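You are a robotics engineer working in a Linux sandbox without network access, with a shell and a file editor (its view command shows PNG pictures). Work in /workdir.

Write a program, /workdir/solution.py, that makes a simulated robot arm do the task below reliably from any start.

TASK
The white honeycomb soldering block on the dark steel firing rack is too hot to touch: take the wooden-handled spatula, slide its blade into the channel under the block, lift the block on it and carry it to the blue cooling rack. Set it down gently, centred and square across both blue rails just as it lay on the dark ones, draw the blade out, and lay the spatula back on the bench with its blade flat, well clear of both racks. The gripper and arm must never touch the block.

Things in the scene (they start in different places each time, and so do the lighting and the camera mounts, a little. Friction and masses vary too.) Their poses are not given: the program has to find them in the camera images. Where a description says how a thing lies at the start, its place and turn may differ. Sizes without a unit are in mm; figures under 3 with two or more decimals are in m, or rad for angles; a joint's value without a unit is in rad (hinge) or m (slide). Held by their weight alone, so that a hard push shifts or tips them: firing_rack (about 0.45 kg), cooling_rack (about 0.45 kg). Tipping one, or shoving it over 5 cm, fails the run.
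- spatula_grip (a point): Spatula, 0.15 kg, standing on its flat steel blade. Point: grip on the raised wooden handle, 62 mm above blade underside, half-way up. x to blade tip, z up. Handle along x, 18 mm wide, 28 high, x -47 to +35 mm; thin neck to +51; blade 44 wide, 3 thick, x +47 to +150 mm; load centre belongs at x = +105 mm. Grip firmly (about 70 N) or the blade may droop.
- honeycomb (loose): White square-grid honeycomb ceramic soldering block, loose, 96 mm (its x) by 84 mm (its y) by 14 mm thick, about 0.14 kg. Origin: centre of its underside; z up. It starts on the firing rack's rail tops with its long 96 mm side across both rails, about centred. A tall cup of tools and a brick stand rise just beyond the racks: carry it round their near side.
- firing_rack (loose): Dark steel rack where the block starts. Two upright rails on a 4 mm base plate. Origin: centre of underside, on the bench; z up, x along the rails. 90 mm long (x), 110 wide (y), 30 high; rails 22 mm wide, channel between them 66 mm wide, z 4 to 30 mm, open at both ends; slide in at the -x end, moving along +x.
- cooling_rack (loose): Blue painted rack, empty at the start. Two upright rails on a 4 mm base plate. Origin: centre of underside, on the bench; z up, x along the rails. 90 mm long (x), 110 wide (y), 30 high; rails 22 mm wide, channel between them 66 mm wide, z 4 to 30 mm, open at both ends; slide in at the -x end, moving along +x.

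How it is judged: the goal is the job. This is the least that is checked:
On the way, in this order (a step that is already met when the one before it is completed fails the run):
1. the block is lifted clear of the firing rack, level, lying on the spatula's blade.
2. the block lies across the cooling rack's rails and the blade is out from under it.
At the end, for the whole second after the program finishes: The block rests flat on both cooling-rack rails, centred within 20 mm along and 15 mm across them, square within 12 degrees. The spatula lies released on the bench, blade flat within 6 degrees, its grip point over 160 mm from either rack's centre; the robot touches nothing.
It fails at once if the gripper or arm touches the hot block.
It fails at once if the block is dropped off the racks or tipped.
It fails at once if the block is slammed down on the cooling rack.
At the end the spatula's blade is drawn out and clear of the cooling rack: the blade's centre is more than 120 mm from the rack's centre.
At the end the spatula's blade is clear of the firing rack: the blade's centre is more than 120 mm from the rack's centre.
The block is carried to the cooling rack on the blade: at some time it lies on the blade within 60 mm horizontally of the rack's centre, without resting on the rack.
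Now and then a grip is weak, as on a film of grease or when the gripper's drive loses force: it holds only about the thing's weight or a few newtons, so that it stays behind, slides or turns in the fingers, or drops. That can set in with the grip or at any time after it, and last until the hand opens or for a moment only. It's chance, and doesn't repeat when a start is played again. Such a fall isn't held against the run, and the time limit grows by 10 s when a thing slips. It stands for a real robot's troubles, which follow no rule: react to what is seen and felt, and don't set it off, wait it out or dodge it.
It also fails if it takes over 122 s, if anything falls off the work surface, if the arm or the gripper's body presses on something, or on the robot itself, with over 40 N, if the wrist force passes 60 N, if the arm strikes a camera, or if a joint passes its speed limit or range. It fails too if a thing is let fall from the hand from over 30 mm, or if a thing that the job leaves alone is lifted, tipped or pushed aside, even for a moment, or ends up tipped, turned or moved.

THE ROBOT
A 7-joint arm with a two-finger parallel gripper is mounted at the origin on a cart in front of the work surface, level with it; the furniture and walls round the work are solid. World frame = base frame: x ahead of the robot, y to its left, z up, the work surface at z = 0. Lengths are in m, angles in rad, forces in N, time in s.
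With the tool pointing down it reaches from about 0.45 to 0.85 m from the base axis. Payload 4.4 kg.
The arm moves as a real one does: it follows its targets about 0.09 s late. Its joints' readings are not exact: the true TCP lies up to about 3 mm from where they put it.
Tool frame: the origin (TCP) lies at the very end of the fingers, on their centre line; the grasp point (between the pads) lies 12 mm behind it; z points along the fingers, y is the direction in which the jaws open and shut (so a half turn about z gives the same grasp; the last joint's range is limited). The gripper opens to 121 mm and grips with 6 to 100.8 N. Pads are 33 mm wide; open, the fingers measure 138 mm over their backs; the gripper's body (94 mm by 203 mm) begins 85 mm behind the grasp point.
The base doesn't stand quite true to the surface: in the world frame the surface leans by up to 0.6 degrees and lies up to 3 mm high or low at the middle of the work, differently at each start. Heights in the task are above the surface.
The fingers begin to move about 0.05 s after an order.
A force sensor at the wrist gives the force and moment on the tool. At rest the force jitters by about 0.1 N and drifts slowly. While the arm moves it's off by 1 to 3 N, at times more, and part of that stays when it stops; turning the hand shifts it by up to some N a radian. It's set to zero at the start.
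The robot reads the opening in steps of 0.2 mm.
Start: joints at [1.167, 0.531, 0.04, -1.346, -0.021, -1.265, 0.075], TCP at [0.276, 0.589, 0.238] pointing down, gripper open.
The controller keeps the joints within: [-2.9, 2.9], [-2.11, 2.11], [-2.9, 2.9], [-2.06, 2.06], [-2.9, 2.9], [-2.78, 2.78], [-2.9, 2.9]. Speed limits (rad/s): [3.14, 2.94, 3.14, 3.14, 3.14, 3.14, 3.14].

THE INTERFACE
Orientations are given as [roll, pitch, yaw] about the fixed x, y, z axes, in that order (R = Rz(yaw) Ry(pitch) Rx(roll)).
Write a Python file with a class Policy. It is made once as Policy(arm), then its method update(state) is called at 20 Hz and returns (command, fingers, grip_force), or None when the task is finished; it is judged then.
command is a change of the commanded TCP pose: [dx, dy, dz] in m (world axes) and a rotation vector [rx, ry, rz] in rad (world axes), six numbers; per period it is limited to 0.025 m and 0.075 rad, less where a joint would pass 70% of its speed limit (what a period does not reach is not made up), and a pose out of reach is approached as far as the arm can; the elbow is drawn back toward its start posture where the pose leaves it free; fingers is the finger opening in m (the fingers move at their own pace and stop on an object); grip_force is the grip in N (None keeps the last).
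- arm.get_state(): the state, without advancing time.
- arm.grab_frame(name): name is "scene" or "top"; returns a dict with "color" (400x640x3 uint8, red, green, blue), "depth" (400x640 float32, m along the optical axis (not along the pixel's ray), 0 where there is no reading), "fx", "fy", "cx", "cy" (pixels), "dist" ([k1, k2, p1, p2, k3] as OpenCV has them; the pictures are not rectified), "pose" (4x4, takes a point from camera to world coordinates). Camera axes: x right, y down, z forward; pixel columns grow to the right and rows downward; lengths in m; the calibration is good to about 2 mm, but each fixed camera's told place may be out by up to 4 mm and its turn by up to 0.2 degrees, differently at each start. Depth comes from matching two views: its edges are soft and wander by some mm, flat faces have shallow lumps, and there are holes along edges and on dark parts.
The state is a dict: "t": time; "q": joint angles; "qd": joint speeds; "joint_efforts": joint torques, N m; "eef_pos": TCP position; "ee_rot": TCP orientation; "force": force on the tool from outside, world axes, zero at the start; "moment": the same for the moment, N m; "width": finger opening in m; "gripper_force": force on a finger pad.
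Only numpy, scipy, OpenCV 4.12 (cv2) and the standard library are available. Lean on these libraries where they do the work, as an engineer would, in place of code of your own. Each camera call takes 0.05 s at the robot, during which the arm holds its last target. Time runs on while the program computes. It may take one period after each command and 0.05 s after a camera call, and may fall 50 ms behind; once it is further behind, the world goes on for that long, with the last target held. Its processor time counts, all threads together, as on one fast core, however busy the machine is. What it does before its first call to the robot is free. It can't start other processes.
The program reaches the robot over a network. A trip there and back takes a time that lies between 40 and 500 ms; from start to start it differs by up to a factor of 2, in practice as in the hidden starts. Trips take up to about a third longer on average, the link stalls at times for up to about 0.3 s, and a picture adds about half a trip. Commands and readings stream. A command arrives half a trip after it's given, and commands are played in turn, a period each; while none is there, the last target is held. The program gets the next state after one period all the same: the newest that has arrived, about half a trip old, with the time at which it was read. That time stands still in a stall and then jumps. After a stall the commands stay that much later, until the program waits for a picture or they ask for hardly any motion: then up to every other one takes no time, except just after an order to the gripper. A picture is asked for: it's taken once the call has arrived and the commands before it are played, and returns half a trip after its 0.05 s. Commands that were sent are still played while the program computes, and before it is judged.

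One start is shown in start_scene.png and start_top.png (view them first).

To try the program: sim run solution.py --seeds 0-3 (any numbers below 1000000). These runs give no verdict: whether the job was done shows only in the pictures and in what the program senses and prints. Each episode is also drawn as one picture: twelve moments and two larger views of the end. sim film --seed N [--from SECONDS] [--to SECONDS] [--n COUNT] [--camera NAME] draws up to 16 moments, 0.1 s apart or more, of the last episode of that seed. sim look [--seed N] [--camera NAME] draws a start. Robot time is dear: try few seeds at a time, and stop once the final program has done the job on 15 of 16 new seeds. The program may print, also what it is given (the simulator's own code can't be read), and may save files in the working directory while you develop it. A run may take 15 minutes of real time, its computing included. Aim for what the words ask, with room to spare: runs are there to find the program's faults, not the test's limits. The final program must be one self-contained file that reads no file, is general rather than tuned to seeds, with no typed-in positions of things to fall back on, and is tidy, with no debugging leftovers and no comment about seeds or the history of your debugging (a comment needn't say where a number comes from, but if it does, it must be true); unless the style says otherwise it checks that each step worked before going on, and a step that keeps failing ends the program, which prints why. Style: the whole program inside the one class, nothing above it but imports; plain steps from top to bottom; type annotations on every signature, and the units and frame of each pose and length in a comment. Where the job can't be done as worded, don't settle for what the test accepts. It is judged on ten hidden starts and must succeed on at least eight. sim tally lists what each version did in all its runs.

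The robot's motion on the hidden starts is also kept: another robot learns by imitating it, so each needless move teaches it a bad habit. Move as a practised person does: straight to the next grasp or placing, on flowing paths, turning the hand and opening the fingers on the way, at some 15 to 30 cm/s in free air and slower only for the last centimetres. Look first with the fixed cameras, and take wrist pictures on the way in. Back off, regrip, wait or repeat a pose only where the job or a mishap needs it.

View /workdir/start_scene.png

View /workdir/start_top.png

```bash
cd /workdir; ls -la; sim --help; sim run --help; sim film --help; sim look --help; nproc; python3 -c "import sys,numpy,scipy,cv2;print(sys.version,numpy.__version__,scipy.__version__,cv2.__version__)"
```

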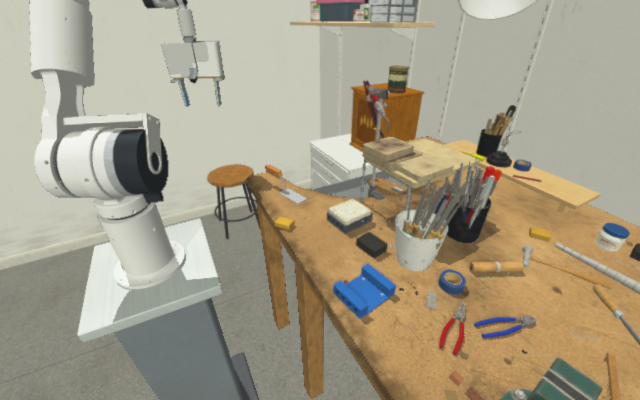

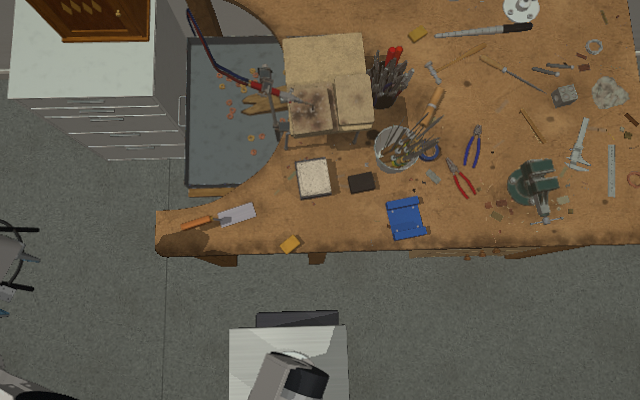

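```text
total 680
drwxr-xr-x  3 agent agent   4096 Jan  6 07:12 .
drwxr-xr-x 23 root  root    4096 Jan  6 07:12 ..
drwxr-xr-x  2 agent agent   4096 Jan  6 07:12 pics
-rw-r--r--  1 agent agent 317529 Jan  1  1970 start_scene.png
-rw-r--r--  1 agent agent 360970 Jan  1  1970 start_top.png
usage: sim [-h] {run,look,film,tally} ...

positional arguments:
  {run,look,film,tally}

options:
  -h, --help            show this help message and exit
usage: sim run [-h] [--seeds SEEDS] [--film] program

positional arguments:
  program

options:
  -h, --help     show this help message and exit
  --seeds SEEDS
  --film
usage: sim film [-h] [--seed SEED] [--from START] [--to STOP] [--n N]
                [--camera CAMERA]

options:
  -h, --help       show this help message and exit
  --seed SEED
  --from START
  --to STOP
  --n N
  --camera CAMERA
usage: sim look [-h] [--seed SEED] [--camera CAMERA]

options:
  -h, --help       show this help message and exit
  --seed SEED
  --camera CAMERA
4
3.13.15 (main, Aug  5 2026, 12:25:43) [GCC 15.3.0] 2.3.5 1.16.1 4.12.0
```

```bash
cd /workdir; mkdir -p data; cat > probe.py <<'E'
import numpy as np, pickle, os, time
class Policy:
    def __init__(self, arm):
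        self.arm=arm
        s=arm.get_state(); print(s)
        fr={}
        for n in ['top','scene','top','scene']:
            fr.setdefault(n,[]).append(arm.grab_frame(n)); print(n, arm.get_state()['t'])
        k=0
        while os.path.exists(f'/workdir/data/f{k}.pkl'): k+=1
        pickle.dump((s,fr),open(f'/workdir/data/f{k}.pkl','wb'))
        print('saved',k, {n:{a:b for a,b in fr[n][0].items() if a not in('color','depth')} for n in fr})
    def update(self,state):
        return None
E
sim run probe.py --seeds 0-1; ls data pics
```

```text
seed 0: ran (3.35 s)
  peaks (forces smoothed over 0.04 s; joint_speed as a share of its limit): {'wrist_N': 0.02, 'joint_speed': 0.0}
  printed:
    {'t': 0.0, 'q': array([ 1.16730112,  0.53188641,  0.04037168, -1.34648301, -0.0212708 ,
           -1.26500775,  0.07540244]), 'qd': array([-0.0011608 , -0.00062288, -0.00108476,  0.00021242,  0.00053823,
            0.00108374,  0.0003772 ]), 'joint_efforts': array([-1.28836198e-01, -4.66049902e+01, -2.22968213e+00,  1.67089756e+01,
           -1.04573124e+00, -1.51407902e-02,  4.68738601e-02]), 'eef_pos': array([0.27532405, 0.5884073 , 0.23776843]), 'ee_rot': array([-3.14150018e+00,  1.37268654e-03,  1.13313016e+00]), 'force': array([0., 0., 0.]), 'moment': array([-0.00299277, -0.00193583, -0.0045016 ]), 'gripper_force': 0.0, 'width': 0.12120800000000001}
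    top 0.3667
    scene 0.8667
    top 1.3917
    scene 1.8917
    saved 1 {'top': {'fx': 487.37549743517474, 'fy': 487.37549743517474, 'cx': 311.2273167449768, 'cy': 200.2043628951637, 'dist': array([0.04906206, 0.        , 0.        , 0.        , 0.        ]), 'pose': array([[ 0.00400173, -0.98195623,  0.18906597,  0.23170411],
           [-0.99998751, -0.00336345,  0.0036967 , -0.05272415],
           [-0.00299408, -0.1890784 , -0.98195743,  1.36055818],
           [ 0.        ,  0.        ,  0.        ,  1.        ]])}, 'scene': {'fx': 294.3286231158573, 'fy': 294.3286231158573, 'cx': 319.25039430201775, 'cy': 202.15423891612204, 'dist': array([-0.0413244,  0.       ,  0.       ,  0.       ,  0.       ]), 'pose': array([[ 0.90081088, -0.25626057,  0.35052857,  0.16111117],
           [-0.43325392, -0.47687493,  0.76477535, -0.7167501 ],
           [-0.02882348, -0.84078584, -0.54060002,  0.52161557],
           [ 0.        ,  0.        ,  0.        ,  1.        ]])}}
seed 1: ran (2.84 s)
  peaks (forces smoothed over 0.04 s; joint_speed as a share of its limit): {'wrist_N': 0.03, 'joint_speed': 0.0}
  printed:
    {'t': 0.0, 'q': array([ 1.16731132,  0.53121111,  0.04037167, -1.34583118, -0.02126651,
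           -1.26501171,  0.07539925]), 'qd': array([-0.0009641 , -0.00017888,  0.00114774,  0.00131281,  0.00075842,
            0.0002347 ,  0.00051717]), 'joint_efforts': array([-4.24194228e-01, -4.96782318e+01, -2.26854103e+00,  1.83149262e+01,
           -1.02559545e+00,  4.81797320e-02,  4.60230062e-02]), 'eef_pos': array([0.27545016, 0.58873896, 0.2384554 ]), 'ee_rot': array([-3.14142842e+00,  5.18920868e-05,  1.13312895e+00]), 'force': array([0., 0., 0.]), 'moment': array([ 0.00444223, -0.01016361,  0.00300701]), 'gripper_force': 0.0, 'width': 0.12120800000000001}
    top 0.2833
    scene 0.6667
    top 1.05
    scene 1.4333
    saved 0 {'top': {'fx': 487.37549743517474, 'fy': 487.37549743517474, 'cx': 311.2273167449768, 'cy': 200.2043628951637, 'dist': array([0.04906206, 0.        , 0.        , 0.        , 0.        ]), 'pose': array([[-0.01909001, -0.98745485,  0.15674338,  0.24494438],
           [-0.99980206,  0.01797491, -0.00852876, -0.05585473],
           [ 0.00560432, -0.15687517, -0.98760254,  1.35664696],
           [ 0.        ,  0.        ,  0.        ,  1.        ]])}, 'scene': {'fx': 294.3286231158573, 'fy': 294.3286231158573, 'cx': 319.25039430201775, 'cy': 202.15423891612204, 'dist': array([-0.0413244,  0.       ,  0.       ,  0.       ,  0.       ]), 'pose': array([[ 0.89763432, -0.24856898,  0.36395892,  0.18070267],
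           [-0.44064227, -0.4886555 ,  0.75302735, -0.69574683],
           [-0.00932871, -0.83631887, -0.54816395,  0.52973192],
           [ 0.        ,  0.        ,  0.        ,  1.        ]])}}
2 run
data:
f0.pkl
f1.pkl

pics:
```

```bash
cd /workdir; rm data/*; sed -i "s/^        k=0/        k=int(time.time()*1e6)%10**10/; s/print(s)/pass/; s/print('saved',k.*/print('saved',k)/; s/; print(n, arm.get_state()\['t'\])//" probe.py; sim run probe.py --seeds 0-11 | grep -E "seed|saved" | tee probe.log; python3 - <<'E'
import re,os
t=open('/workdir/probe.log').read()
for s,k in re.findall(r'seed (\d+):.*?saved (\d+)',t,re.S):
    os.rename(f'/workdir/data/f{k}.pkl',f'/workdir/data/s{s}.pkl')
E
ls data pics; sim look --seed 0; sim tally
```

```text
seed 0: ran (3.35 s)
    saved 9566858127
seed 1: ran (2.84 s)
    saved 9566771765
seed 2: ran (3.94 s)
    saved 9571040291
seed 3: ran (3.4 s)
    saved 9570787452
seed 4: ran (3.02 s)
    saved 9574898053
seed 5: ran (3.05 s)
    saved 9574633022
seed 6: ran (3.73 s)
    saved 9578681666
seed 7: ran (3.93 s)
    saved 9579860722
seed 8: ran (3.25 s)
    saved 9581989390
seed 9: ran (3.05 s)
    saved 9582269910
seed 10: ran (3.19 s)
    saved 9584555151
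seed 11: ran (2.98 s)
    saved 9585277736
data:
s0.pkl
s1.pkl
s10.pkl
s11.pkl
s2.pkl
s3.pkl
s4.pkl
s5.pkl
s6.pkl
s7.pkl
s8.pkl
s9.pkl

pics:
picture: /workdir/pics/look_1.png
version 1, probe.py: 2 runs, on seeds 0-1; peak wrist force 0 N, highest fall 0 mm, largest shift of a thing to be left alone 0 mm
version 2, probe.py: 12 runs, on seeds 0-11; peak wrist force 0 N, highest fall 0 mm, largest shift of a thing to be left alone 0 mm
The program as it stands hasn't run.
```

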